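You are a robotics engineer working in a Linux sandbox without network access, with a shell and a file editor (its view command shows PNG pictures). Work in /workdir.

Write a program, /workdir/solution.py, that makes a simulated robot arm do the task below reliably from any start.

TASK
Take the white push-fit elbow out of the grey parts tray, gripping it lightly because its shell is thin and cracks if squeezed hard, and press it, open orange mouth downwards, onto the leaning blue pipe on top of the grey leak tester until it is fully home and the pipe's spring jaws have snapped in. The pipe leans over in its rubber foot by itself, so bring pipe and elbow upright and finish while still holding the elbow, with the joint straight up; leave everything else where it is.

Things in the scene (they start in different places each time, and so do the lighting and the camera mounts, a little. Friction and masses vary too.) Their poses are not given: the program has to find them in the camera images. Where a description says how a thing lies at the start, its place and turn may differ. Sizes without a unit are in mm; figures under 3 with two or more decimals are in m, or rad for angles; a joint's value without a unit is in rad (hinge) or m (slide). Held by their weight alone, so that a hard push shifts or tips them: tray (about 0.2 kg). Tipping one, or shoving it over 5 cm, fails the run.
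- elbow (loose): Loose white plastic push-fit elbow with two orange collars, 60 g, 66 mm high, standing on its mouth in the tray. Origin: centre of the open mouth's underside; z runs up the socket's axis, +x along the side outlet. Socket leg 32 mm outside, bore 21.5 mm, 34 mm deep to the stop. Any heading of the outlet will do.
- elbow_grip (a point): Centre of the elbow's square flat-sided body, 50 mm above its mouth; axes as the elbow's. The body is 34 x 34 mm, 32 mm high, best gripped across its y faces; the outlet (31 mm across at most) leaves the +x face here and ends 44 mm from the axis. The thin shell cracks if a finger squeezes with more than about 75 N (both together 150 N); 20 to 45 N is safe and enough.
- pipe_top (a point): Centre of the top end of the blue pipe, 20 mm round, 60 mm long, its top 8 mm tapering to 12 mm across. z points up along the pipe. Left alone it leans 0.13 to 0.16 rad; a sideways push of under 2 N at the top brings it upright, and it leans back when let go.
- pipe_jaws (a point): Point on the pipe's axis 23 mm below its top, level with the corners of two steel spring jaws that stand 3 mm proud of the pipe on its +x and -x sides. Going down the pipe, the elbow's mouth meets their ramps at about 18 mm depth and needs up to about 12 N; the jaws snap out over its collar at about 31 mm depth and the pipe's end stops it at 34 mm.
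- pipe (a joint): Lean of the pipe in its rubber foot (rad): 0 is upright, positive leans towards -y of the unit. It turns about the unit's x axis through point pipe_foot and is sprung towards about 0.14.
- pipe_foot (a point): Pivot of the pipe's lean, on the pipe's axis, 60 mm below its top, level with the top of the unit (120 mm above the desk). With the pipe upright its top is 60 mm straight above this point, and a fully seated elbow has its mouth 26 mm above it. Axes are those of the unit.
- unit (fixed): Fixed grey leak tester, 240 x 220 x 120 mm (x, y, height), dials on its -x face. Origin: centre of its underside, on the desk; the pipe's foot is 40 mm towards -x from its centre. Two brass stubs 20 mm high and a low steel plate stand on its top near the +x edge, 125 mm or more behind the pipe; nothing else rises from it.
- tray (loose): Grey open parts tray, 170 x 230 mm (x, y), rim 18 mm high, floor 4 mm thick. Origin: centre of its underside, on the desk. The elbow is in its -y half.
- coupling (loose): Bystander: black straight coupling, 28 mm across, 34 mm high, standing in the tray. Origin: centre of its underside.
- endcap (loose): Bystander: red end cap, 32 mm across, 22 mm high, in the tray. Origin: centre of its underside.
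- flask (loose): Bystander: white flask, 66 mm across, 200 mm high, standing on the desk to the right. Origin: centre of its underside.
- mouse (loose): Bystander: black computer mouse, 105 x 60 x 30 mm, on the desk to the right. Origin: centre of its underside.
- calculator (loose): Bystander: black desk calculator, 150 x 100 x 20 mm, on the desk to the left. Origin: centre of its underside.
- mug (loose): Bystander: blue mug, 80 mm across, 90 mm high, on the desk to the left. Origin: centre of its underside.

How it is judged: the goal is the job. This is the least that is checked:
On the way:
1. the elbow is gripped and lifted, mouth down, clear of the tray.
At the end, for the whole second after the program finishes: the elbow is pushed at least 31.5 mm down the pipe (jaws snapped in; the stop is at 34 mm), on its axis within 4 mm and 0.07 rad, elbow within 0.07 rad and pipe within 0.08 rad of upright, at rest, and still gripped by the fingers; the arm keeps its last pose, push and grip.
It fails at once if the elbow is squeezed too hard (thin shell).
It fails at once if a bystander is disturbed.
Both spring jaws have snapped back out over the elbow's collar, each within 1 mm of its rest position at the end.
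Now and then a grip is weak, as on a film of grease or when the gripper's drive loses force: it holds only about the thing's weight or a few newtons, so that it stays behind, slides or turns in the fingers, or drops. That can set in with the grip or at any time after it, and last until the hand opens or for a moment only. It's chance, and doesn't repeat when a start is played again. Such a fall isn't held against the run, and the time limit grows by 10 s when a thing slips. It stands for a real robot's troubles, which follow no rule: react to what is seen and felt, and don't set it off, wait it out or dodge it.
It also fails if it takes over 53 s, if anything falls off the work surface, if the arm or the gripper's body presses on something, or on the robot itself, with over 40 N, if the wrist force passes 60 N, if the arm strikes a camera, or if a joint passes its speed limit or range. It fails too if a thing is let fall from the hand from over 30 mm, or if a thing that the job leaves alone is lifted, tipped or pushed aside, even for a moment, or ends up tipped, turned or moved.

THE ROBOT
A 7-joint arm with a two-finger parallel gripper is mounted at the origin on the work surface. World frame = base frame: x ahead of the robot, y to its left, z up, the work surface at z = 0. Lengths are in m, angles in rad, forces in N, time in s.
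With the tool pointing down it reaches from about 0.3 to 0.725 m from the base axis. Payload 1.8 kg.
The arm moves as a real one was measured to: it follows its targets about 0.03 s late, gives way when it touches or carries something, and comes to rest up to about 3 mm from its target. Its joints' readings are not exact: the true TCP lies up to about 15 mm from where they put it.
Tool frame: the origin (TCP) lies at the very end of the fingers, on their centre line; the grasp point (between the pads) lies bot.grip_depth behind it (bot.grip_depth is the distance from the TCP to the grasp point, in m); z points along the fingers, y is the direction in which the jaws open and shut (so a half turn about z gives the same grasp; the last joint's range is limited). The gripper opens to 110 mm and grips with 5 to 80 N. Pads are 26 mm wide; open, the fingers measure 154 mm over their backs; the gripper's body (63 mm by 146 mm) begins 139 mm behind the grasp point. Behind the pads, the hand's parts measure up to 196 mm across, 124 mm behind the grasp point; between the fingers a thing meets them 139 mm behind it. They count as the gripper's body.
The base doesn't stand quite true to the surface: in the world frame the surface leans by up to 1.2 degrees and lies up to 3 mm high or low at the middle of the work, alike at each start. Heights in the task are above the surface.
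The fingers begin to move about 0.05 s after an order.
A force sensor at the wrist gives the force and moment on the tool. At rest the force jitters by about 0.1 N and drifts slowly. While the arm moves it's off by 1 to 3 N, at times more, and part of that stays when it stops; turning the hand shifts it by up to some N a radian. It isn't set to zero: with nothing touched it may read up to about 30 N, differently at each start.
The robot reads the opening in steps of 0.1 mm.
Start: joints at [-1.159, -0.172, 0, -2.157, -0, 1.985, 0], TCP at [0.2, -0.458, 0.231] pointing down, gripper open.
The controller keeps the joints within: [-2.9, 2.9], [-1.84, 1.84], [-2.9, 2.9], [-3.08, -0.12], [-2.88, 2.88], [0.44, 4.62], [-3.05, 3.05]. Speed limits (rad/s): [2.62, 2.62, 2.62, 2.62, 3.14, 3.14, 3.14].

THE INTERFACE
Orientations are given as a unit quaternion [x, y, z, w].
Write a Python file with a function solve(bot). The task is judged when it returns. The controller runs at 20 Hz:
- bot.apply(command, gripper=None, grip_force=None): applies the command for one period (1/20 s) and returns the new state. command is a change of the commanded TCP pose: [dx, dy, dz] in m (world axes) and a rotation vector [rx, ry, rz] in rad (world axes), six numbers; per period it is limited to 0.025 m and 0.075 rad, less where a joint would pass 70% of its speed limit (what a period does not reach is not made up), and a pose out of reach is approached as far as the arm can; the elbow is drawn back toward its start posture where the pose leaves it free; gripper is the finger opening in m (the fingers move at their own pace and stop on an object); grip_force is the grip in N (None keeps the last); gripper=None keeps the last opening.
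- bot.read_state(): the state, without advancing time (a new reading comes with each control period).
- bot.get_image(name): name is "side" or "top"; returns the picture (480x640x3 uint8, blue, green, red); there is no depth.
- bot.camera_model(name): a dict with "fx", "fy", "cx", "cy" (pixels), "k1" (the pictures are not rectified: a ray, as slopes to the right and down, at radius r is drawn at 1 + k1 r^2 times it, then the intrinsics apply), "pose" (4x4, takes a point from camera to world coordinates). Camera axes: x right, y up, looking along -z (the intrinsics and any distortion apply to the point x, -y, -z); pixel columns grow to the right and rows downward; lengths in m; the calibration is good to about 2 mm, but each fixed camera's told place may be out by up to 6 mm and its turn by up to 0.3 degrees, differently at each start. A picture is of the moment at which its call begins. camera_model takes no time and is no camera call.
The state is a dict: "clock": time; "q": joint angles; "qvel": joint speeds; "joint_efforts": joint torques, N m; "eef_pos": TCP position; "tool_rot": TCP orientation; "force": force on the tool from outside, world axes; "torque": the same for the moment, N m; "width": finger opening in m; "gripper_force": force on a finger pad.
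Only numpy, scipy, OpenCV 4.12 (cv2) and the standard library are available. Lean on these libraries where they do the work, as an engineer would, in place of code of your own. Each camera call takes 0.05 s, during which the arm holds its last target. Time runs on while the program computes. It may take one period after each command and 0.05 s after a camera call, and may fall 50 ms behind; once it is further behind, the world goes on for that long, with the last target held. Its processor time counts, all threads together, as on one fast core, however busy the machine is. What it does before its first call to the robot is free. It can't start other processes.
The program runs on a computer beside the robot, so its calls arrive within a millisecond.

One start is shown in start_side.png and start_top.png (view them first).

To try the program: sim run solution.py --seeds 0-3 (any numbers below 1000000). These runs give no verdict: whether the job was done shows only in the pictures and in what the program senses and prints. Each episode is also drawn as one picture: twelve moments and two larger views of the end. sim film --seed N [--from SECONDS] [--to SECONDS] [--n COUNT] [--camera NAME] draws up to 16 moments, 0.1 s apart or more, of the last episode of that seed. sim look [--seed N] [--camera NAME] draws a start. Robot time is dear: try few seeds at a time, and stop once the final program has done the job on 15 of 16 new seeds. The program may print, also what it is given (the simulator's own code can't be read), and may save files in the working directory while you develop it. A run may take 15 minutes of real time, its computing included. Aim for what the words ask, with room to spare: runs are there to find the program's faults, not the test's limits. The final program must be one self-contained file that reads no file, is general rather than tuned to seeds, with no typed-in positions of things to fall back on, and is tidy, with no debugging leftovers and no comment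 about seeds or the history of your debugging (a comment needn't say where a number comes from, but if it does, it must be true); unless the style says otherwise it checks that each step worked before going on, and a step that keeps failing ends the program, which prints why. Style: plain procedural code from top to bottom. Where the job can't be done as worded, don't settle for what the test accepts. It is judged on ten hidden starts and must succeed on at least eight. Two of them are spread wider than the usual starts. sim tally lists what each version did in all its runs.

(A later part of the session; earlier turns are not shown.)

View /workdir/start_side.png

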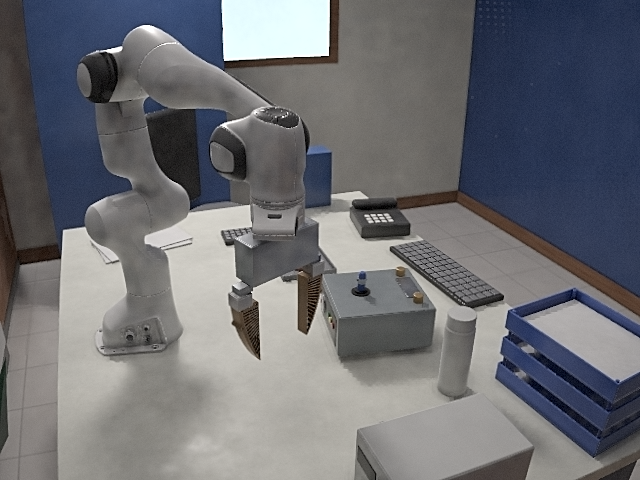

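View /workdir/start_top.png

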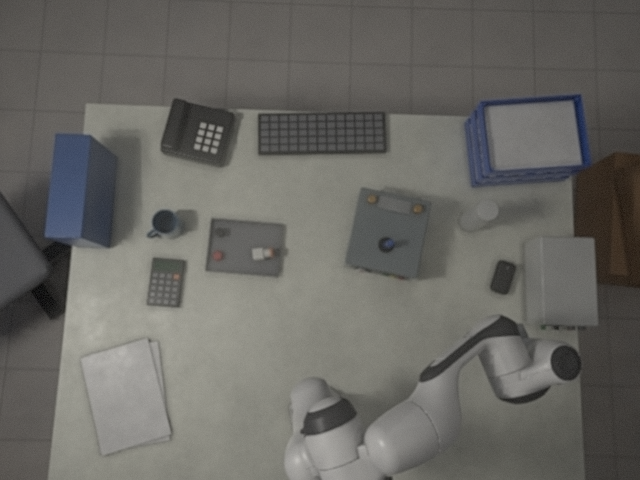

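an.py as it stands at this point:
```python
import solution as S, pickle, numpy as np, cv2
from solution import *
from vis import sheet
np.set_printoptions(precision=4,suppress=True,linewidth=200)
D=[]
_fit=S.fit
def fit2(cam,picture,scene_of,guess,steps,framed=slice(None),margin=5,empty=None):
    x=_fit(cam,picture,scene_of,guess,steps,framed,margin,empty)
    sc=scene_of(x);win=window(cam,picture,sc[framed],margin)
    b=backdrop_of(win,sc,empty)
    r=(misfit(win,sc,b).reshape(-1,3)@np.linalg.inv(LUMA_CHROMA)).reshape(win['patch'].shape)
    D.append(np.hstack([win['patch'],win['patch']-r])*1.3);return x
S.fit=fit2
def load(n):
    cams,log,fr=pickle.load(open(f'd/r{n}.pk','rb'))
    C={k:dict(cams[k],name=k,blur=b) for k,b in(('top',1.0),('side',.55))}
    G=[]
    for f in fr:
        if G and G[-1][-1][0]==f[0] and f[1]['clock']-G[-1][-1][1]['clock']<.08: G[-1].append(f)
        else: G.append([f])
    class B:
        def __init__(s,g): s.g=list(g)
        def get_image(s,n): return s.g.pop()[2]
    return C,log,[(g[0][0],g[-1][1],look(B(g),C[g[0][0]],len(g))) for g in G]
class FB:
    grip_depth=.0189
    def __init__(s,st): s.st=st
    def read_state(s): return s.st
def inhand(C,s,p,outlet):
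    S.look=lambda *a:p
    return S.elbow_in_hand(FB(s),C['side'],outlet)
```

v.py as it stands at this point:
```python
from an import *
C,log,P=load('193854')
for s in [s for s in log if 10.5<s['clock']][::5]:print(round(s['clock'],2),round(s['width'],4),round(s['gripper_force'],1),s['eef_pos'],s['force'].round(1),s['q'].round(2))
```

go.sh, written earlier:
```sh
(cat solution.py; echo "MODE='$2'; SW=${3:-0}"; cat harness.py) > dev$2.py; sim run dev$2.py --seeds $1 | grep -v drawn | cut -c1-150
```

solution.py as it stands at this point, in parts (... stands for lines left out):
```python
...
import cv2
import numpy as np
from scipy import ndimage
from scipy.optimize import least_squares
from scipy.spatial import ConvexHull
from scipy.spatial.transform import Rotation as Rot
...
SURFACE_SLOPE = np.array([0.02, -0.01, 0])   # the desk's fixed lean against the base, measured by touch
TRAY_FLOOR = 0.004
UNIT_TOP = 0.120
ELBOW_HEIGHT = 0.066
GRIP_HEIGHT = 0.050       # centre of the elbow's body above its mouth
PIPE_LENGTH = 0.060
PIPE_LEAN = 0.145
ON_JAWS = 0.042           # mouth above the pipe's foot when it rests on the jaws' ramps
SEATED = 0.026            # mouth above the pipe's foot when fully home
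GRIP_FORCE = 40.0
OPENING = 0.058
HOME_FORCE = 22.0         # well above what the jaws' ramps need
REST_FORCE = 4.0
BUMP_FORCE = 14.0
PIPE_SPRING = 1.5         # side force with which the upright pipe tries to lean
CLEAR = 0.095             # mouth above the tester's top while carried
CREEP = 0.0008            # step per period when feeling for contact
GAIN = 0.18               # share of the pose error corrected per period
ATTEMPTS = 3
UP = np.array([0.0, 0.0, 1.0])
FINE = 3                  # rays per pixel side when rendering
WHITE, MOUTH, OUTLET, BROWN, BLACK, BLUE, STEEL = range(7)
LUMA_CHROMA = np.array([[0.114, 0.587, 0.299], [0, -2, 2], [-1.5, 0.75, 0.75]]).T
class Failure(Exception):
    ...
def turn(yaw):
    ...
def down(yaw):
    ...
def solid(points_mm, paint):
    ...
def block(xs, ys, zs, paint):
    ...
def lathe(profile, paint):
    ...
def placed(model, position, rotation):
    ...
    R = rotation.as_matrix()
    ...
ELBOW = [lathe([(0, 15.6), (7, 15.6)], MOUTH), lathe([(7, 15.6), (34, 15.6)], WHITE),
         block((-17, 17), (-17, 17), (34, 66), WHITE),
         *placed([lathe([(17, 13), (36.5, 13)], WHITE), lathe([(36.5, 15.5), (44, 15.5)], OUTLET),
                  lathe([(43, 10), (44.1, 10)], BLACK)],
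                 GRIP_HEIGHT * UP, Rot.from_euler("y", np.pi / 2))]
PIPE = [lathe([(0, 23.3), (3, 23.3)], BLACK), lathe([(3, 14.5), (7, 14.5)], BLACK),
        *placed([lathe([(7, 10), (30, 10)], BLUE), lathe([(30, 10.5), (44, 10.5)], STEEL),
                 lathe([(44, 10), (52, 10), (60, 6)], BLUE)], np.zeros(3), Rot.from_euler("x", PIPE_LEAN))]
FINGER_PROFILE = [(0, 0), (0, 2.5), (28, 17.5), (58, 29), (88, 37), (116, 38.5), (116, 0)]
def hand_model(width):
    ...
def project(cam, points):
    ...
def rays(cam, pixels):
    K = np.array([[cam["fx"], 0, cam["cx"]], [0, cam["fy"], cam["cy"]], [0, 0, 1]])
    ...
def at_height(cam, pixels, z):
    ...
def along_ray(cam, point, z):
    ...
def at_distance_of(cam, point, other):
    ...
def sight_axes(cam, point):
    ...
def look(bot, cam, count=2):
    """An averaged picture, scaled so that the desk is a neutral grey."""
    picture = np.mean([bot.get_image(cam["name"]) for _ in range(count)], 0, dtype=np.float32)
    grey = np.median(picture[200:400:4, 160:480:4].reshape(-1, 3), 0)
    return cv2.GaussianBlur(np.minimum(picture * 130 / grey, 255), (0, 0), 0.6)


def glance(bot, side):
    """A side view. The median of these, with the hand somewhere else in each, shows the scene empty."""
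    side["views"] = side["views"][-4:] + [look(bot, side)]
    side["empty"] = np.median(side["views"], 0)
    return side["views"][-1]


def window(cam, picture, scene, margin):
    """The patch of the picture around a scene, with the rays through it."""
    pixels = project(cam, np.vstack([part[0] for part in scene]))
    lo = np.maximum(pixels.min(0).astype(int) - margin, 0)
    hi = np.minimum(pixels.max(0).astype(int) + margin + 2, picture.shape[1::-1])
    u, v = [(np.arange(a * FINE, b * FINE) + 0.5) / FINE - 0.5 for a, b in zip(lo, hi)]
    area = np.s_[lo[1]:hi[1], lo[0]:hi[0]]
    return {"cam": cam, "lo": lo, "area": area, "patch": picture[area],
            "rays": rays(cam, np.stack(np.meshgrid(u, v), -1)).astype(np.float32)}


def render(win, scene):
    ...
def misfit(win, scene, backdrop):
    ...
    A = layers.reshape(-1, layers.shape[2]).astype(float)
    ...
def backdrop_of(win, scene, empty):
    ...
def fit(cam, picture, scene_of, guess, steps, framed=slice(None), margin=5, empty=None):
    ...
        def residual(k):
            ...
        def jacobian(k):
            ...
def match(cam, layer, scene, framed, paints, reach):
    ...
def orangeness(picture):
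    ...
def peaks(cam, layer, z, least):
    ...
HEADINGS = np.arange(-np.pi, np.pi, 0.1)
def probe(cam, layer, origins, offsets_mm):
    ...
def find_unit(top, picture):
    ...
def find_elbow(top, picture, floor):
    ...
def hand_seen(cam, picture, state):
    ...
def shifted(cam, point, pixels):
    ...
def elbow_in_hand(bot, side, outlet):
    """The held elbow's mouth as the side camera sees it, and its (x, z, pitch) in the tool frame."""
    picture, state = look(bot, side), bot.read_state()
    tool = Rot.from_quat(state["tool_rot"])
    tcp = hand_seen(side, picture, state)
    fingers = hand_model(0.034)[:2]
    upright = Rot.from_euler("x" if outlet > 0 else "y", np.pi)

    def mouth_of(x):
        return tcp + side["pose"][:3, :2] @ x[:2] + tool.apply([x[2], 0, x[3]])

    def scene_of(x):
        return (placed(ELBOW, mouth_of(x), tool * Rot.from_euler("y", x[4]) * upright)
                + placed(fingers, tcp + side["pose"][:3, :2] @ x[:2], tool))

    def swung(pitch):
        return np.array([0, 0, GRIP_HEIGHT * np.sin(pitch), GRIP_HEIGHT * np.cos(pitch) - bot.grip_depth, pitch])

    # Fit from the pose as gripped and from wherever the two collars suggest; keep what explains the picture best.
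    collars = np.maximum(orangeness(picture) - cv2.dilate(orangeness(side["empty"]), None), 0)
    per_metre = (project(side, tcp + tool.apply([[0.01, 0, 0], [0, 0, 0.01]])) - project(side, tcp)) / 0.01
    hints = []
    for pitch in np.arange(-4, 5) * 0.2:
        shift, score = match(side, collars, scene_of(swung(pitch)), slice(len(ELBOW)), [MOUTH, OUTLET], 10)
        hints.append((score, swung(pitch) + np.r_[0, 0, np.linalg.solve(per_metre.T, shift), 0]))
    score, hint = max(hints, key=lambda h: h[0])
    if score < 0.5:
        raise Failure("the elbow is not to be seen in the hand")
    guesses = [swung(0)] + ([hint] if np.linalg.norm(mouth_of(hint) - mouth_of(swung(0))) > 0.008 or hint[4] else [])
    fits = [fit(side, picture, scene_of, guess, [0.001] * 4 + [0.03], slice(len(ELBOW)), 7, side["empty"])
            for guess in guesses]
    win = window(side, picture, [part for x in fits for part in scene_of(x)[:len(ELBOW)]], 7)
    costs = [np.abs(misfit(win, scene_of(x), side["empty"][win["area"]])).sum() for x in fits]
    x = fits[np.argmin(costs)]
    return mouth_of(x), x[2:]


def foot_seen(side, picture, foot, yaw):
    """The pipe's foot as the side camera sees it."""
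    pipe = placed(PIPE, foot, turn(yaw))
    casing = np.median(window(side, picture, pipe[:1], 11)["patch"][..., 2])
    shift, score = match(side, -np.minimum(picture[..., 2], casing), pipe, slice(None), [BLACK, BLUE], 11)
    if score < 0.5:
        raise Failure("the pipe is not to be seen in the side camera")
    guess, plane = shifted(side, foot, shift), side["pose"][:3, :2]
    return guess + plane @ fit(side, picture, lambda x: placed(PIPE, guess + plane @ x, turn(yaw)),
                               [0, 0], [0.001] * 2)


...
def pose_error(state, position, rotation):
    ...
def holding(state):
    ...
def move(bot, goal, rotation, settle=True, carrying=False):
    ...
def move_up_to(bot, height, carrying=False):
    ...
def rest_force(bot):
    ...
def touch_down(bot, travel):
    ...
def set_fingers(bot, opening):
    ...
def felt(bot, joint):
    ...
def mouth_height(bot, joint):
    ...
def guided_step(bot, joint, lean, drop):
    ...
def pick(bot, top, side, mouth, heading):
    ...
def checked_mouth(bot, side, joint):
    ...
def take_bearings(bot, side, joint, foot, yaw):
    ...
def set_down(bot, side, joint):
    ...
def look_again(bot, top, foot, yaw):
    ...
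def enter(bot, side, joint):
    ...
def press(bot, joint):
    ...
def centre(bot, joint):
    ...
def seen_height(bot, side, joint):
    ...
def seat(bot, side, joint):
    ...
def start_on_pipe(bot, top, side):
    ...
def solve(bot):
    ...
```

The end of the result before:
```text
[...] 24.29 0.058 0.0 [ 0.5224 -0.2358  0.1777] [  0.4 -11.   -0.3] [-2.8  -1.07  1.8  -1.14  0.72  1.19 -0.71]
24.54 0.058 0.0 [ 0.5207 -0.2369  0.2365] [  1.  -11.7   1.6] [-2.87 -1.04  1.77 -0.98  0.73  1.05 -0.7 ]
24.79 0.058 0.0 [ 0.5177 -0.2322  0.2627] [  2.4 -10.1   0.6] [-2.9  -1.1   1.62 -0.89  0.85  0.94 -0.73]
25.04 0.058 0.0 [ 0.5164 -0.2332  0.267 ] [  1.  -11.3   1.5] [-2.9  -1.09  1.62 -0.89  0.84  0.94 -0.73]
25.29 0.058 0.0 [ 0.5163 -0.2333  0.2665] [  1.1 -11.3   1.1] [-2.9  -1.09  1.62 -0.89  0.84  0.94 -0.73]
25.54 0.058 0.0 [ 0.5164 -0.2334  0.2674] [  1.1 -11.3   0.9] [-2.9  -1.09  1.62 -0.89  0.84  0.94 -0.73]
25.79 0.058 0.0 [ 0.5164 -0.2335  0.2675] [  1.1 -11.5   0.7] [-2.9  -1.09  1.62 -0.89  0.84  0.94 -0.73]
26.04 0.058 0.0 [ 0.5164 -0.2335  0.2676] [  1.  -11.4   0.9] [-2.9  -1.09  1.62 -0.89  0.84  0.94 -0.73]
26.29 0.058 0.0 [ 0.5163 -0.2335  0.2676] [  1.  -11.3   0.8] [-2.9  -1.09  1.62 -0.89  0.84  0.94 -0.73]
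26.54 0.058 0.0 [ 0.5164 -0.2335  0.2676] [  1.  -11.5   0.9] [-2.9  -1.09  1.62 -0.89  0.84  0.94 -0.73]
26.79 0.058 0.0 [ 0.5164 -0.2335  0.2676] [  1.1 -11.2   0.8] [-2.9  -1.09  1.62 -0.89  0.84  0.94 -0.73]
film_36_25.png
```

```bash
cd /workdir; cat > ik.py <<'E'
import numpy as np,pickle,glob
from scipy.spatial.transform import Rotation as Rot
np.set_printoptions(precision=2,suppress=True,linewidth=200)
DH=[(0,.333,0),(0,0,-1),(0,.316,1),(.0825,0,1),(-.0825,.384,-1),(0,0,1),(.088,0,1)]
def fk(q,L=.351):
    T=np.eye(4);A=[];O=[]
    for (a,d,al),t in zip(DH,q):
        ca,sa=(1,0) if al==0 else (0,al);c,s=np.cos(t),np.sin(t)
        T=T@np.array([[c,-s,0,a],[s*ca,c*ca,-sa,-d*sa],[s*sa,c*sa,ca,d*ca],[0,0,0,1]]);A.append(T[:3,2]);O.append(T[:3,3])
    p=T[:3,3]+L*T[:3,2];A=np.array(A)
    return p,T[:3,:3],np.vstack([np.cross(A,p-np.array(O)).T,A.T])
Q0=np.array([-1.159,-.172,0,-2.157,0,1.985,0]);L=.351+fk(Q0)[0][2]-.231
def track(q,P,Rs,k=.075):
    out=[]
    for p,R in zip(P,Rs):
        for it in range(3):
            x,M,J=fk(q,L);e=np.r_[p-x,Rot.from_matrix(R@M.T).as_rotvec()]
            Ji=J.T@np.linalg.inv(J@J.T+1e-4*np.eye(6));q=q+Ji@e
            if it==0: q=q-k*(np.eye(7)-Ji@J)[:,2]*q[2]
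        out.append(q)
    return np.array(out)
if __name__=='__main__':
    print(L,fk(Q0,L)[0])
    for f in sorted(glob.glob('d/r*.pk'))[:16]:
        c,log,_=pickle.load(open(f,'rb'));log=log[:170];q=np.array([s['q'] for s in log])
        m=track(Q0,[s['eef_pos'] for s in log],[Rot.from_quat(s['tool_rot']).as_matrix() for s in log])
        print(f,q[:,2].max().round(2),m[:,2].max().round(2),q[-1,:3],m[-1,:3])
E
python3 ik.py
```

```text
0.34843588713968787 [ 0.2  -0.46  0.23]
d/r054039.pk 0.63 0.45 [0.38 0.22 0.04] [0.42 0.21 0.  ]
d/r099820.pk 0.18 0.14 [-0.45 -0.02  0.08] [-0.39 -0.02  0.02]
d/r107640.pk 1.0 0.73 [0.03 0.35 0.1 ] [0.12 0.35 0.01]
d/r192784.pk 0.25 0.17 [-0.28  0.5   0.02] [-0.26  0.5  -0.  ]
d/r193854.pk 1.85 1.41 [-1.47 -0.5   1.82] [0.38 0.13 0.02]
d/r261060.pk 0.15 0.09 [-0.63  0.07  0.05] [-0.58  0.07  0.  ]
d/r288053.pk 1.83 1.18 [-1.49 -0.55  1.83] [0.38 0.15 0.02]
d/r321028.pk 0.25 0.13 [-0.5   0.51  0.05] [-0.46  0.51  0.01]
d/r337465.pk 0.24 0.14 [-0.34  0.5   0.01] [-0.33  0.5  -0.01]
d/r359641.pk 1.86 1.21 [-1.45 -0.57  1.82] [0.42 0.16 0.02]
d/r361926.pk 1.96 1.13 [-1.47 -0.59  1.87] [0.47 0.2  0.03]
d/r387735.pk 0.15 0.09 [-0.4   0.06  0.06] [-0.35  0.06  0.01]
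d/r445559.pk 0.27 0.15 [-0.42  0.38  0.07] [-0.36  0.38  0.01]
d/r477749.pk 0.17 0.1 [-0.59  0.25  0.02] [-0.56  0.25 -0.01]
d/r503422.pk 0.18 0.12 [-0.39  0.35  0.03] [-0.37  0.35  0.  ]
d/r529116.pk 1.29 0.91 [0.3  0.32 0.15] [0.38 0.32 0.06]
```

```bash
cd /workdir; sed -i 's/k=.075/k=.04/' ik.py; python3 ik.py; cat > ik2.py <<'E'
from ik import *
from multiprocessing import Pool
def down(y): return Rot.from_euler('z',y)*Rot.from_euler('x',np.pi)
def seg(q,p,R,wait=5):
    p0,M,_=fk(q,L);R0=Rot.from_matrix(M);d=p-p0;r=(R*R0.inv()).as_rotvec();l,a=np.linalg.norm(d),np.linalg.norm(r)
    n=int(max(l*100,a*26,np.cbrt(l+.3*a)*42));t=np.minimum(np.arange(1,n+wait)/n,1);s=t**3*(10-15*t+6*t*t)
    return track(q,p0+s[:,None]*d,(Rot.from_rotvec(s[:,None]*r)*R0).as_matrix())
def run(a):
    pol,seed=a;g=np.random.default_rng(seed);sg=g.choice([-1,1])
    e=np.array([g.uniform(.38,.68),sg*g.uniform(.03,.4),0]);u=np.array([g.uniform(.4,.63),-sg*g.uniform(.14,.28),0]);h=g.uniform(-np.pi,np.pi);uy=g.uniform(-.5,.5)
    if np.hypot(*e[:2])>.73: e*=.73/np.hypot(*e[:2])
    v=np.clip(e,[.48,-.28,.21],[.6,.28,.3]);w=np.sign(v[1]-.04)
    c=0 if pol==0 else (0 if w<0 else .5) if pol==1 else w*.5
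    y=(h-c+np.pi/2)%np.pi-np.pi/2+c
    vy=np.sign(y) if pol==0 else (1 if w>0 else np.sign(y)) if pol==1 else w
    Q=[Q0[None]]
    for p,R,wt in((v,Rot.from_euler('x',-.58*w)*down(vy*np.pi/2),8),(e+[0,0,.1],down(y),50),(e+[0,0,.04],down(y),20),(e+[0,0,.246],down(y),2),(u+[0,0,.246],down(uy),2),(u+[0,0,.17],down(uy),40)):
        Q.append(seg(Q[-1][-1],p,R,wt))
    A=np.vstack(Q);return np.abs(A[:,2]).max(),np.abs(A[:,6]).max(),len(A)/20,np.abs(np.diff(A,axis=0)).max()*20,abs(Q[2][-1][2]),*e[:2],y
if __name__=='__main__':
  for pol in(0,1,2):
    r=np.array(Pool(4).map(run,[(pol,s) for s in range(100)]));print(pol,'max',r.max(0)[:5],'mean',r.mean(0)[:5],(r[:,0]>1.2).sum());print(r[np.argsort(-r[:,0])[:3]])
E
OMP_NUM_THREADS=1 python3 ik2.py
```

```text
0.34843588713968787 [ 0.2  -0.46  0.23]
d/r054039.pk 0.63 0.59 [0.38 0.22 0.04] [0.37 0.22 0.05]
d/r099820.pk 0.18 0.17 [-0.45 -0.02  0.08] [-0.43 -0.02  0.06]
d/r107640.pk 1.0 1.0 [0.03 0.35 0.1 ] [0.02 0.35 0.12]
d/r192784.pk 0.25 0.23 [-0.28  0.5   0.02] [-0.27  0.5   0.01]
d/r193854.pk 1.85 1.71 [-1.47 -0.5   1.82] [-1.4  -1.29  1.48]
d/r261060.pk 0.15 0.1 [-0.63  0.07  0.05] [-0.59  0.07  0.02]
d/r288053.pk 1.83 1.73 [-1.49 -0.55  1.83] [-1.43 -1.42  1.45]
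d/r321028.pk 0.25 0.17 [-0.5   0.51  0.05] [-0.49  0.51  0.04]
d/r337465.pk 0.24 0.19 [-0.34  0.5   0.01] [-0.32  0.5  -0.02]
d/r359641.pk 1.86 1.75 [-1.45 -0.57  1.82] [-1.43 -1.63  1.36]
d/r361926.pk 1.96 1.79 [-1.47 -0.59  1.87] [-1.46 -1.7   1.29]
d/r387735.pk 0.15 0.13 [-0.4   0.06  0.06] [-0.38  0.06  0.05]
d/r445559.pk 0.27 0.2 [-0.42  0.38  0.07] [-0.4   0.38  0.05]
d/r477749.pk 0.17 0.12 [-0.59  0.25  0.02] [-0.56  0.25 -0.02]
d/r503422.pk 0.18 0.14 [-0.39  0.35  0.03] [-0.38  0.35  0.01]
d/r529116.pk 1.29 1.52 [0.3  0.32 0.15] [0.21 0.33 0.25]
0 max [ 1.92  2.4  17.65  5.76  1.47] mean [ 0.8   1.52 15.89  1.72  0.24] 26
[[ 1.92  1.98 17.05  5.76  0.6   0.65  0.32 -0.79]
 [ 1.92  1.98 17.15  5.76  0.58  0.64  0.33 -0.34]
 [ 1.92  1.98 16.85  5.76  0.62  0.65  0.31 -1.07]]
1 max [ 0.69  2.4  18.9  17.15  0.16] mean [ 0.48  1.26 16.18  1.54  0.05] 0
[[ 0.69  1.05 17.65  1.17  0.01  0.45  0.33 -0.42]
 [ 0.69  0.82 16.75  1.1   0.09  0.47  0.33  1.44]
 [ 0.69  0.65 16.85  1.05  0.07  0.44  0.34  0.85]]
2 max [ 0.69  1.91 18.9  17.15  0.19] mean [ 0.49  1.04 16.01  1.46  0.05] 0
[[ 0.69  1.05 17.65  1.17  0.01  0.45  0.33 -0.42]
 [ 0.69  0.82 16.75  1.1   0.09  0.47  0.33  1.44]
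 [ 0.69  0.65 16.85  1.05  0.07  0.44  0.34  0.85]]
```

```bash
cd /workdir; cat > ik3.py <<'E'
from ik2 import *
r=np.array(Pool(4).map(run,[(2,s) for s in range(200)]));print(r[np.argsort(-r[:,3])[:8]])
import ik2
s=int(np.argmax(r[:,3]));o=ik2.seg
def seg2(q,p,R,w):
    Q=o(q,p,R,w);print(p,Q[-1],np.abs(np.diff(Q,axis=0)).max()*20);return Q
ik2.seg=seg2;run((2,s))
E
OMP_NUM_THREADS=1 python3 ik3.py; sed -n '/^# -* the steps of the job/,$p' solution.py
```

```text
[[ 0.33  1.17 16.65 18.09  0.03  0.63 -0.37  0.62]
 [ 0.61  1.24 18.6  17.15  0.09  0.65  0.32 -0.79]
 [ 0.61  1.08 18.75 14.13  0.03  0.65  0.33 -0.6 ]
 [ 0.61  0.96 18.55 11.89  0.03  0.62  0.39 -0.38]
 [ 0.61  1.2  18.4  10.54  0.09  0.62  0.33 -0.72]
 [ 0.27  0.97 15.95 10.43  0.03  0.63 -0.37  0.25]
 [ 0.61  0.88 17.7   7.67  0.01  0.65  0.34 -0.17]
 [ 0.61  0.88 17.95  6.15  0.06  0.64  0.33 -0.34]]
[ 0.6  -0.28  0.21] [-0.74  0.84  0.13 -0.83  0.37  1.32  0.96] 1.142653614860123
[ 0.63 -0.37  0.1 ] [-0.53  1.62  0.03  0.41 -0.04  1.21 -1.16] 18.085344429450828
[ 0.63 -0.37  0.04] [-0.53  1.74  0.02  0.46 -0.02  1.28 -1.16] 0.2812015630262188
[ 0.63 -0.37  0.25] [-0.54  1.23  0.01  0.08 -0.01  1.15 -1.16] 0.801648544552318
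[0.62 0.21 0.25] [ 0.35  1.46  0.05  0.58 -0.06  0.88  0.51] 1.105047215033238
[0.62 0.21 0.17] [ 0.34  1.66  0.02  0.73 -0.03  0.93  0.52] 0.43742308485892334
# ---------------------------------------------------------------- the steps of the job

def pick(bot, top, side, mouth, heading):
    """Grip the standing elbow across its flat sides.

    Returns the outlet's side along tool x (+1 or -1) and the arm's offset from the top camera's view.
    """
    yaw = (heading + np.pi / 2) % np.pi - np.pi / 2
    # Leaning the wrist away from the top camera shows it the fingertips.
    # The viewing place is near the elbow, but where the forearm is out of the way and the arm can reach.
    view = np.clip(mouth + 0.12 * UP, [0.48, -0.28, 0.21], [0.6, 0.28, 0.3])
    tilt = Rot.from_euler("x", -0.58 * np.sign(view[1] - top["pose"][1, 3]))
    bot.apply(np.zeros(6), 0.0, GRIP_FORCE)
    move(bot, view, tilt * down(np.copysign(np.pi / 2, yaw)))
    picture, state = look(bot, top), bot.read_state()
    tcp = state["eef_pos"]
    offset = tcp - along_ray(top, hand_seen(top, picture, state), tcp[2])
    glance(bot, side)

    crown = mouth + ELBOW_HEIGHT * UP
    move(bot, crown + offset + 0.03 * UP, down(yaw))
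    touched = touch_down(bot, 0.052)
    if touched is None:
        raise Failure("the elbow's top was not felt")
    crown = along_ray(top, crown, touched[2]) + offset
    move(bot, crown + 0.008 * UP, down(yaw), settle=False)
    set_fingers(bot, OPENING)
    move(bot, crown - (ELBOW_HEIGHT - GRIP_HEIGHT + bot.grip_depth) * UP, down(yaw))
    glance(bot, side)
    if not holding(set_fingers(bot, 0.0)):
        raise Failure("the fingers did not close on the elbow's body")
    return np.sign(np.cos(heading - yaw)), offset


def checked_mouth(bot, side, joint):
    """The mouth in the side camera, provided that the elbow still sits in the hand as it was gripped."""
    mouth, (x, z, pitch) = elbow_in_hand(bot, side, joint["outlet"])
    if abs(x) > 0.014 or abs(z - GRIP_HEIGHT + bot.grip_depth) > 0.016 or abs(pitch) > 0.14:
        raise Failure("the elbow slipped in the fingers")
    return mouth


def take_bearings(bot, side, joint, foot, yaw):
    """Carry the elbow to the tester and touch its top with the mouth, beside the pipe.

    With mouth and foot on one plane the side camera gives the way from one to the other,
    and so the joint's "base": the TCP that would put the mouth at the pipe's foot.
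    """
    tool, hang = joint["tool"], GRIP_HEIGHT - bot.grip_depth
    move_up_to(bot, UNIT_TOP + hang + CLEAR, carrying=True)
    move(bot, joint["spot"] + (hang + CLEAR) * UP, tool, settle=False, carrying=True)
    picture, state = glance(bot, side), bot.read_state()
    joint["foot"] = foot_seen(side, picture, foot, yaw)
    across = sight_axes(side, foot)[1]
    seen_spot = joint["spot"] + hand_seen(side, picture, state) - state["eef_pos"]
    joint["spot"] -= ((seen_spot - joint["foot"] - joint["beside"]) @ across) * across
    move(bot, joint["spot"] + (hang + 0.026) * UP, tool, carrying=True)
    checked_mouth(bot, side, joint)
    if touch_down(bot, 0.048) is None:
        set_fingers(bot, OPENING)
        raise Failure("the elbow slid in the fingers against the tester's top")
    mouth = checked_mouth(bot, side, joint)
    way = along_ray(side, joint["foot"], UNIT_TOP) - along_ray(side, mouth, UNIT_TOP + joint["beside"] @ SURFACE_SLOPE)
    joint["base"] = bot.read_state()["eef_pos"] + way


def set_down(bot, side, joint):
    """Stand the held elbow upright on the tester beside the pipe, however it sits in the fingers."""
    try:
        _, (x, z, pitch) = elbow_in_hand(bot, side, joint["outlet"])
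    except Failure:
        x, z, pitch = 0, GRIP_HEIGHT - bot.grip_depth, 0
    tool = joint["tool"] * Rot.from_euler("y", -pitch)
    above = joint["spot"] - tool.apply([x, 0, z]) + 0.022 * UP
    if np.linalg.norm((bot.read_state()["eef_pos"] - joint["spot"])[:2]) > 0.03:
        move_up_to(bot, above[2] + PIPE_LENGTH)
        move(bot, above + PIPE_LENGTH * UP, tool, settle=False)
    if holding(bot.read_state()):
        move(bot, above, tool)
        touch_down(bot, 0.04)


def look_again(bot, top, foot, yaw):
    """Take the arm out of the top camera's view and find where the elbow stands now."""
    move_up_to(bot, 0.27)
    move(bot, np.array([0.24, np.copysign(0.4, bot.read_state()["eef_pos"][1]), 0.28]), down(0), settle=False)
    picture = look(bot, top, 3)
    mouth, heading = find_elbow(top, picture, TRAY_FLOOR)
    crown = along_ray(top, mouth + ELBOW_HEIGHT * UP, UNIT_TOP + ELBOW_HEIGHT)
    x, y, _ = turn(-yaw).apply(crown - foot)
    if np.hypot(x, y) < 0.03:
        return find_elbow(top, picture, UNIT_TOP + ON_JAWS)
    if -0.085 < x < 0.165 and abs(y) < 0.115:
        return find_elbow(top, picture, UNIT_TOP)
    return mouth, heading


def enter(bot, side, joint):
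    """Lower the mouth over the leaning pipe's tip, then draw the pipe upright with it."""
    tip = -0.057 * np.sin(PIPE_LEAN)
    over_tip = PIPE_LENGTH * UP + tip * joint["axes"][:, 1]
    sight, across = sight_axes(side, joint["foot"])
    base = joint["base"]
    # The side camera is least sure of distance, so further tries lie along its line of sight.
    for along in (0, -0.005, 0.005, -0.010, 0.010):
        move_up_to(bot, base[2] + PIPE_LENGTH + 0.018, carrying=True)
        move(bot, base + along * sight + over_tip + 0.018 * UP, joint["tool"], carrying=True)
        expected = joint["foot"] + bot.read_state()["eef_pos"] - base
        astray = at_distance_of(side, checked_mouth(bot, side, joint), expected) - expected
        slid = astray[2] if abs(astray[2]) > 0.005 else 0
        joint["base"] = base + along * sight - (astray @ across) * across - slid * UP
        move(bot, joint["base"] + over_tip + 0.009 * UP, joint["tool"], carrying=True)
        joint["zero"] = rest_force(bot)
        for _ in range(50):
            guided_step(bot, joint, tip, CREEP)
            if felt(bot, joint)[2] > 7 or mouth_height(bot, joint) < PIPE_LENGTH - 0.012:
                break
        if mouth_height(bot, joint) < PIPE_LENGTH - 0.009:
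            for lean in np.r_[np.linspace(tip, 0, 7), 0, 0, 0]:
                guided_step(bot, joint, lean, 0)
            return
    raise Failure("the mouth does not find the pipe's tip")


def press(bot, joint):
    """Push until a hard stop, then ease off. False if the hand goes on past the stop: the grip is sliding."""
    stopped = False
    for _ in range(90):
        guided_step(bot, joint, 0, CREEP if felt(bot, joint)[2] < 12 else 1.5 * CREEP)
        stopped = felt(bot, joint)[2] > HOME_FORCE
        if stopped or mouth_height(bot, joint) < SEATED - 0.007:
            break
    for _ in range(30):
        excess = felt(bot, joint)[2] - REST_FORCE
        if excess < 1:
            break
        guided_step(bot, joint, 0, -min(0.00015 * excess + 0.0002, 0.0015))
    return stopped


def centre(bot, joint):
    """Find the middle of the joint's play along the lean, which is upright, by feeling for both its ends."""
    across = joint["axes"][:, 1]
    ends = []
    for way in (1, -1):
        for _ in range(40):
            if way * (felt(bot, joint)[1] + PIPE_SPRING) < -4.5:
                break
            bot.apply(np.r_[way * CREEP * across, 0, 0, 0])
        else:
            return False
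        ends.append((bot.read_state()["eef_pos"] - joint["base"]) @ across)
    joint["base"] += np.mean(ends) * across
    for _ in range(25):
        error = (joint["base"] - bot.read_state()["eef_pos"]) @ across
        if error < 0.0005:
            break
        bot.apply(np.r_[CREEP * across, 0, 0, 0])
    return True


def seen_height(bot, side, joint):
    """Height of the mouth above the pipe's foot, for an elbow that is on the pipe."""
    mouth, _ = elbow_in_hand(bot, side, joint["outlet"])
    return (at_distance_of(side, mouth, joint["foot"]) - joint["foot"])[2]


def seat(bot, side, joint):
    """Press the elbow home and upright, gripping it anew on the pipe if it slides or sticks."""
    for _ in range(ATTEMPTS):
        if press(bot, joint) and centre(bot, joint) and press(bot, joint):
            height = seen_height(bot, side, joint)
            if abs(height - SEATED) < 0.004 and bot.read_state()["gripper_force"] > 0.5 * GRIP_FORCE:
                return
        print("the elbow is not home yet: gripping it anew on the pipe")
        height = np.clip(seen_height(bot, side, joint), SEATED, PIPE_LENGTH - 0.015)
        set_fingers(bot, OPENING)
        move(bot, joint["base"] + height * UP, joint["tool"])
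        if not holding(set_fingers(bot, 0.0)):
            raise Failure("the fingers did not close on the elbow's body")
    raise Failure("the elbow does not go home on the pipe")


def start_on_pipe(bot, top, side):
    """Find things, pick the elbow and get its mouth onto the pipe, starting over after a mishap."""
    picture = look(bot, top, 3)
    foot, yaw = find_unit(top, picture)
    mouth, heading = find_elbow(top, picture, TRAY_FLOOR)
    glance(bot, side)
    move_up_to(bot, 0.26)
    for attempt in range(ATTEMPTS):
        if attempt:
            mouth, heading = look_again(bot, top, foot, yaw)
            glance(bot, side)
        joint = None
        try:
            outlet, offset = pick(bot, top, side, mouth, heading)
            axes = turn(yaw).as_matrix()
            # The elbow is put down on that side of the pipe where its outlet points away from it.
            beside = outlet * 0.055 * axes[:, 0]
            joint = {"axes": axes, "tool": down(yaw), "outlet": outlet,
                     "beside": beside, "spot": foot + offset + beside}
            take_bearings(bot, side, joint, foot, yaw)
            enter(bot, side, joint)
            return joint
        except Failure as why:
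            print("Attempt %d: %s" % (attempt + 1, why))
            if joint and holding(bot.read_state()):
                set_down(bot, side, joint)
            set_fingers(bot, OPENING)
    raise Failure("the elbow could not be brought onto the pipe")


def solve(bot):
    top = dict(bot.camera_model("top"), name="top", blur=1.0)
    side = dict(bot.camera_model("side"), name="side", blur=0.55, views=[])
    try:
        joint = start_on_pipe(bot, top, side)
        seat(bot, side, joint)
        print("Done: the elbow is home on the pipe and held upright.")
    except Failure as why:
        print("Stopped:", why)
```

```bash
cd /workdir; sed -i 's/\[.48,-.28,.21\],\[.6,.28,.3\]/[.48,-.24,.21],[.55,.24,.3]/' ik2.py; OMP_NUM_THREADS=1 python3 ik3.py | head -5
python3 - <<'E'
s=open('solution.py').read()
def R(a,b,n=1):
    global s
    assert a in s,a
    s=s.replace(a,b)
a=s.index("    yaw = (heading + np.pi / 2)");b=s.index("    picture, state = look(bot, top)")
s=s[:a]+'''    # With the wrist leaning away from it the top camera sees the fingertips. The viewing place is
    # near the elbow, but where the forearm is out of the way and the arm is well within its reach.
    view = np.clip(mouth + 0.12 * UP, [0.48, -0.24, 0.21], [0.55, 0.24, 0.3])
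    away = np.copysign(1, view[1] - top["pose"][1, 3])
    # Turning the hand the same way as the base keeps the arm from swinging over sideways.
    yaw = (heading - 0.5 * away + np.pi / 2) % np.pi - np.pi / 2 + 0.5 * away
    bot.apply(np.zeros(6), 0.0, GRIP_FORCE)
    move(bot, view, Rot.from_euler("x", -0.58 * away) * down(away * np.pi / 2))
'''+s[b:]
R('''    """A side view. The median of these, with the hand somewhere else in each, shows the scene empty."""
    side["views"] = side["views"][-4:] + [look(bot, side)]
    side["empty"] = np.median(side["views"], 0)
    return side["views"][-1]
''','''    """A side view. The median of the first four, with the hand elsewhere in each, shows the scene empty."""
    picture = look(bot, side)
    if len(side["views"]) < 4:
        side["views"].append(picture)
        side["empty"] = np.median(side["views"], 0)
    return picture
''')
R('''    if score < 0.5:
        raise Failure("the elbow is not''','''    if score < 0.4:
        raise Failure("the elbow is not''')
R("GRIP_HEIGHT - bot.grip_depth) * UP, down","GRIP_HEIGHT - bot.grip_depth) * UP, down") if 0 else 0
a=s.index("def take_bearings");b=s.index("def look_again")
s=s[:a]+'''def carry(bot, side, foot, yaw, outlet, offset):
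    """Carry the elbow to above the tester, and return what is known of the joint to be made.

    Its "spot" is where the mouth can be put down: "beside" the pipe, the outlet pointing away from it.
    """
    axes, tool, hang = turn(yaw).as_matrix(), down(yaw), GRIP_HEIGHT - bot.grip_depth
    beside = outlet * 0.055 * axes[:, 0]
    spot = foot + offset + beside
    move_up_to(bot, UNIT_TOP + CLEAR + hang, carrying=True)
    move(bot, spot + (CLEAR + hang) * UP, tool, settle=False, carrying=True)
    picture, state = glance(bot, side), bot.read_state()
    seen_foot = foot_seen(side, picture, foot, yaw)
    seen_spot = spot + hand_seen(side, picture, state) - state["eef_pos"]
    across = sight_axes(side, foot)[1]
    spot -= ((seen_spot - seen_foot - beside) @ across) * across
    return {"axes": axes, "tool": tool, "outlet": outlet, "foot": seen_foot, "beside": beside, "spot": spot}


def take_bearings(bot, side, joint):
    """Touch the tester's top with the mouth, and from there find the joint's "base".

    That is the TCP which would put the mouth at the pipe's foot. With mouth and foot on
    one plane, the side camera gives the way from one to the other.
    """
    move(bot, joint["spot"] + (GRIP_HEIGHT - bot.grip_depth + 0.026) * UP, joint["tool"], carrying=True)
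    checked_mouth(bot, side, joint)
    if touch_down(bot, 0.042) is None:
        raise Failure("the elbow slid in the fingers against the tester's top")
    mouth = along_ray(side, checked_mouth(bot, side, joint), UNIT_TOP + joint["beside"] @ SURFACE_SLOPE)
    joint["base"] = bot.read_state()["eef_pos"] + along_ray(side, joint["foot"], UNIT_TOP) - mouth


def mouth_in_hand(bot, side, joint):
    """The way from the TCP to the mouth in the tool frame, and the elbow's pitch there."""
    _, (x, z, pitch) = elbow_in_hand(bot, side, joint["outlet"])
    return np.array([x, 0, z]), pitch


def tool_point(bot, point):
    state = bot.read_state()
    return state["eef_pos"] + Rot.from_quat(state["tool_rot"]).apply(point)


def stand_and_regrip(bot, side, joint):
    """Stand the elbow upright on the tester, however it sits in the fingers, and grip it anew."""
    reach, pitch = mouth_in_hand(bot, side, joint)
    tool, spot = joint["tool"] * Rot.from_euler("y", -pitch), joint["spot"]
    if np.linalg.norm((bot.read_state()["eef_pos"] - spot)[:2]) > 0.03:
        move_up_to(bot, spot[2] + CLEAR + reach[2], carrying=True)
        move(bot, spot + CLEAR * UP - tool.apply(reach), tool, settle=False, carrying=True)
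    height = tool_point(bot, reach)[2] - spot[2]
    if height > 0.012 or abs(pitch) > 0.1:
        height = min(height, 0.024)
        move(bot, spot + height * UP - tool.apply(reach), tool, carrying=True)
    touch_down(bot, max(height, 0) + 0.008)
    mouth = tool_point(bot, mouth_in_hand(bot, side, joint)[0])
    set_fingers(bot, OPENING)
    move(bot, mouth + (GRIP_HEIGHT - bot.grip_depth) * UP, joint["tool"])
    grip(bot)


'''+s[b:]
R('''    if not holding(set_fingers(bot, 0.0)):
        raise Failure("the fingers did not close on the elbow's body")
    return np''','''    grip(bot)
    return np''')
R('''        if not holding(set_fingers(bot, 0.0)):
            raise Failure("the fingers did not close on the elbow's body")
''','''        grip(bot)
''')
R('''def felt(''','''def grip(bot):
    if not holding(set_fingers(bot, 0.0)):
        raise Failure("the fingers did not close on the elbow's body")


def felt(''')
R('''    move_up_to(bot, 0.27)
    move(bot, np.array([0.24''','''    set_fingers(bot, OPENING)
    move_up_to(bot, 0.26)
    move(bot, np.array([0.24''')
a=s.index("    for attempt in range(ATTEMPTS):\n        if attempt:");b=s.index('    raise Failure("the elbow could not be brought')
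s=s[:a]+'''    joint = None
    for attempt in range(ATTEMPTS):
        try:
            if not holding(bot.read_state()):
                if attempt:
                    mouth, heading = look_again(bot, top, foot, yaw)
                joint = None
                outlet, offset = pick(bot, top, side, mouth, heading)
            if joint is None:
                joint = carry(bot, side, foot, yaw, outlet, offset)
            else:
                stand_and_regrip(bot, side, joint)
            take_bearings(bot, side, joint)
            enter(bot, side, joint)
            return joint
        except Failure as why:
            print("Attempt %d: %s" % (attempt + 1, why))
'''+s[b:]
R("touch_down(bot, max(height, 0) + 0.008)","touch_down(bot, max(height, 0) + 0.008)")
open('solution.py','w').write(s)
E
sh go.sh 21 touch; sh go.sh 22 swing 0.35; sh go.sh 24 onpipe;  sh go.sh 25 swing -0.45
```

```text
[[ 0.45  1.8  15.45  1.85  0.19  0.39  0.04 -1.73]
 [ 0.6   1.04 17.5   1.7   0.01  0.55  0.16 -0.73]
 [ 0.54  1.07 17.3   1.64  0.02  0.61  0.08 -0.94]
 [ 0.41  1.35 16.    1.61  0.04  0.42 -0.19  0.91]
 [ 0.63  1.21 18.15  1.51  0.02  0.62  0.33 -0.72]
seed 21: ran (40.32 s, 3.32 s of it while the program computed)
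  peaks (forces smoothed over 0.04 s; joint_speed as a share of its limit): {'wrist_N': 21.46, 'joint_speed': 0.32}
  printed:
    LOG d/r572400.pk
       0.2 find_elbow (array([0.4716, 0.3858, 0.004 ]), np.float64(-1.7190770247467446))
       17.4 elbow_in_hand [ 0.0029  0.0377 -0.0117]
       INJECT touch 17.4
    Attempt 1: the elbow slid in the fingers against the tester's top
       20.7 elbow_in_hand [0.0036 0.0128 0.011 ]
       22.1 elbow_in_hand [-0.0052  0.0064 -0.1236]
       25.1 elbow_in_hand [0.0076 0.0284 0.0141]
       27.5 elbow_in_hand [ 0.0034  0.0349 -0.0498]
       27.5 take_bearings 
       30.0 elbow_in_hand [0.0089 0.0251 0.0138]
       35.3 press (np.True_, np.float64(25.9), array([-0.5, -3.3,  4.7]), 'along', np.float64(0.0), np.float64(-1.0))
       38.3 press (np.True_, np.float64(25.8), array([-0.5, -1. ,  4.9]), 'along', np.float64(-2.0), np.float64(-1.0))
       39.0 elbow_in_hand [0.0064 0.0335 0.0062]
       39.0 seen_height 25.9
    Done: the elbow is home on the pipe and held upright.
       weak periods 46
1 run
seed 22: ran (37.91 s, 3.21 s of it while the program computed)
  peaks (forces smoothed over 0.04 s; joint_speed as a share of its limit): {'wrist_N': 22.95, 'joint_speed': 0.43}
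  printed:
    LOG d/r889401.pk
       0.2 find_elbow (array([ 0.449 , -0.1585,  0.004 ]), np.float64(-1.3059829937621983))
       INJECT swing 9.1
       15.8 elbow_in_hand [-0.0131  0.0348 -0.2974]
    Attempt 1: the elbow slipped in the fingers
       16.4 elbow_in_hand [-0.014   0.034  -0.3071]
       19.9 elbow_in_hand [-0.0145  0.0365 -0.3375]
       23.2 elbow_in_hand [-0.003   0.0294  0.0429]
       25.7 elbow_in_hand [-0.0046  0.0301 -0.0007]
       25.7 take_bearings 
       27.9 elbow_in_hand [-0.0035  0.0301 -0.0068]
       33.1 press (np.True_, np.float64(26.0), array([-1.9, -5.8,  4.3]), 'along', np.float64(-0.4), np.float64(1.0))
       36.1 press (np.True_, np.float64(26.0), array([-1.1, -0.6,  4.6]), 'along', np.float64(-4.2), np.float64(1.0))
       36.6 elbow_in_hand [-0.0046  0.0321 -0.0002]
       36.6 seen_height 26.1
    Done: the elbow is home on the pipe and held upright.
       weak periods 0
1 run
seed 24: ran (45.56 s, 4.06 s of it while the program computed)
  peaks (forces smoothed over 0.04 s; joint_speed as a share of its limit): {'wrist_N': 23.21, 'joint_speed': 0.35}
  printed:
    LOG d/r538029.pk
       0.2 find_elbow (array([ 0.4076, -0.1534,  0.004 ]), np.float64(0.2267773275894214))
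       15.2 elbow_in_hand [0.0049 0.0357 0.0258]
       17.2 elbow_in_hand [0.0049 0.0344 0.0292]
       17.2 take_bearings 
       19.3 elbow_in_hand [0.0031 0.0328 0.0008]
       INJECT onpipe 20.1
       22.3 elbow_in_hand [ 0.0039  0.0605 -0.0033]
    Attempt 1: the elbow slipped in the fingers
       22.7 elbow_in_hand [ 0.0032  0.0602 -0.0043]
       27.6 elbow_in_hand [ 0.0066  0.0615 -0.0016]
       30.8 elbow_in_hand [-0.0019  0.031   0.0322]
       33.1 elbow_in_hand [-0.0025  0.0318  0.0086]
       33.1 take_bearings 
       35.2 elbow_in_hand [-0.0022  0.0313  0.0151]
       40.5 press (np.True_, np.float64(26.0), array([-0.5, -3.4,  4.8]), 'along', np.float64(0.0), np.float64(1.0))
       43.6 press (np.True_, np.float64(26.0), array([-0.8, -0.9,  4.8]), 'along', np.float64(-2.4), np.float64(1.0))
       44.2 elbow_in_hand [-0.0025  0.0328  0.0182]
       44.2 seen_height 26.1
    Done: the elbow is home on the pipe and held upright.
       weak periods 7
1 run
seed 25: ran (40.47 s, 2.77 s of it while the program computed)
  peaks (forces smoothed over 0.04 s; joint_speed as a share of its limit): {'wrist_N': 22.41, 'joint_speed': 0.53}
  printed:
    LOG d/r193854.pk
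       0.3 find_elbow (array([0.4935, 0.2086, 0.004 ]), np.float64(-0.47469991157923724))
       INJECT swing 12.1
       19.2 elbow_in_hand [0.026  0.0284 0.4845]
    Attempt 1: the elbow slipped in the fingers
       19.8 elbow_in_hand [0.0257 0.0281 0.4846]
       23.2 elbow_in_hand [0.0267 0.0308 0.4844]
       26.3 elbow_in_hand [ 0.0015  0.0316 -0.0002]
       28.4 elbow_in_hand [0.0023 0.033  0.0002]
       28.4 take_bearings 
       30.5 elbow_in_hand [ 0.001   0.0312 -0.0011]
       35.8 press (np.True_, np.float64(26.0), array([-0.8, -3.1,  4.9]), 'along', np.float64(-0.0), np.float64(1.0))
       38.9 press (np.True_, np.float64(26.0), array([-0.6, -1.6,  4.4]), 'along', np.float64(-2.0), np.float64(1.0))
       39.2 elbow_in_hand [0.0016 0.0316 0.0015]
       39.2 seen_height 26.4
    Done: the elbow is home on the pipe and held upright.
       weak periods 0
1 run
```

```bash
cd /workdir; python3 - <<'E'
import re
s=open('solution.py').read()
def R(a,b,n=1):
    global s
    assert a in s,a
    s=s.replace(a,b)
a=s.index("def glance");b=s.index("def window");s=s[:a]+s[b:]
s=re.sub(r'\n +glance\(bot, side\)','',s)
R('''    move(bot, spot + (CLEAR + hang) * UP, tool, settle=False, carrying=True)
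    picture, state = glance(bot, side), bot.read_state()
''','''    # From this high the side camera sees the pipe, and the backdrop of all that follows, without the hand.
    move(bot, spot + (0.15 + hang) * UP, tool, settle=False, carrying=True)
    picture, state = look(bot, side, 3), bot.read_state()
    side["empty"] = picture
''')
R("def pick(bot, top, side,","def pick(bot, top,");R("pick(bot, top, side,","pick(bot, top,");R(", views=[])",")")
open('solution.py','w').write(s)
E
cat > v.py <<'E'
from an import *
import glob
m=S.match;sc=[]
def m2(*a):
    r=m(*a);sc.append(round(r[1],2));return r
S.match=m2
for f in sorted(glob.glob('d/r*.pk')):
    C,log,P=load(f[3:9]);sc.clear()
    foot,yaw=S.find_unit(C['top'],P[0][2])
    S.hand_seen(C['top'],*[p for p in P if p[0]=='top'][1][:0:-1]);sc.append('|')
    H=[p for p in P if p[0]=='side' and .03<p[1]['width']<.035]
    try:
        S.foot_seen(C['side'],H[0][2],foot,yaw);sc.append('|')
        for n,s,p in H[:5]: S.hand_seen(C[n],p,s)
    except Failure as e: print(e)
    print(f,*sc)
E
python3 v.py
```

```text
d/r054039.pk 0.98 | 0.93 | 0.93 0.94 0.93 0.93 0.95
d/r099820.pk 0.87 | 0.73 | 0.85 0.84 0.83 0.86 0.86
d/r107640.pk 0.97 | 0.82 | 0.96 0.95 0.96 0.96 0.96
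d/r192784.pk 0.95 | 0.78 | 0.85 0.87 0.81
d/r193854.pk 0.94 | 0.88 | 0.87 0.78 0.78 0.89 0.77
d/r261060.pk 0.97 | 0.85 | 0.95 0.95 0.96 0.93 0.94
d/r288053.pk 0.91 | 0.82 | 0.96 0.97 0.96 0.95 0.96
d/r321028.pk 0.95 | 0.89 | 0.89 0.89 0.89 0.88 0.9
d/r337465.pk 0.96 | 0.7 | 0.89 0.9 0.9 0.89 0.9
d/r359641.pk 0.96 | 0.86 | 0.88 0.87 0.88 0.91 0.91
d/r361926.pk 0.95 | 0.94 | 0.87 0.81 0.88 0.86 0.89
d/r387735.pk 0.96 | 0.67 | 0.9 0.9 0.91 0.9 0.91
d/r445559.pk 0.96 | 0.68 | 0.94 0.93 0.95 0.96 0.96
d/r477749.pk 0.97 | 0.62 | 0.88 0.9 0.9 0.89 0.82
d/r503422.pk 0.95 | 0.71 | 0.87 0.85 0.86 0.88 0.88
d/r529116.pk 0.98 | 0.94 | 0.94 0.94 0.95 0.94 0.94
d/r538029.pk 0.96 | 0.58 | 0.86 0.78 0.86 0.87 0.9
d/r557766.pk 0.92 | 0.74 | 0.86 0.87 0.86 0.85 0.84
d/r570948.pk 0.96 | 0.93 | 0.84 0.85 0.84 0.88 0.89
d/r572400.pk 0.96 | 0.92 | 0.93 0.94 0.91 0.92 0.92
d/r576941.pk 0.96 | 0.67 | 0.9 0.87 0.91 0.89 0.89
d/r585851.pk 0.95 | 0.93 | 0.94 0.94 0.94 0.93 0.93
d/r593952.pk 0.96 | 0.94 | 0.86 0.87 0.87 0.86 0.86
d/r748265.pk 0.96 | 0.85 | 0.9 0.91 0.92 0.92 0.92
d/r889401.pk 0.92 | 0.59 | 0.84 0.82 0.82 0.87 0.79
d/r907171.pk 0.92 | 0.59 | 0.84 0.82 0.83 0.83 0.85
```

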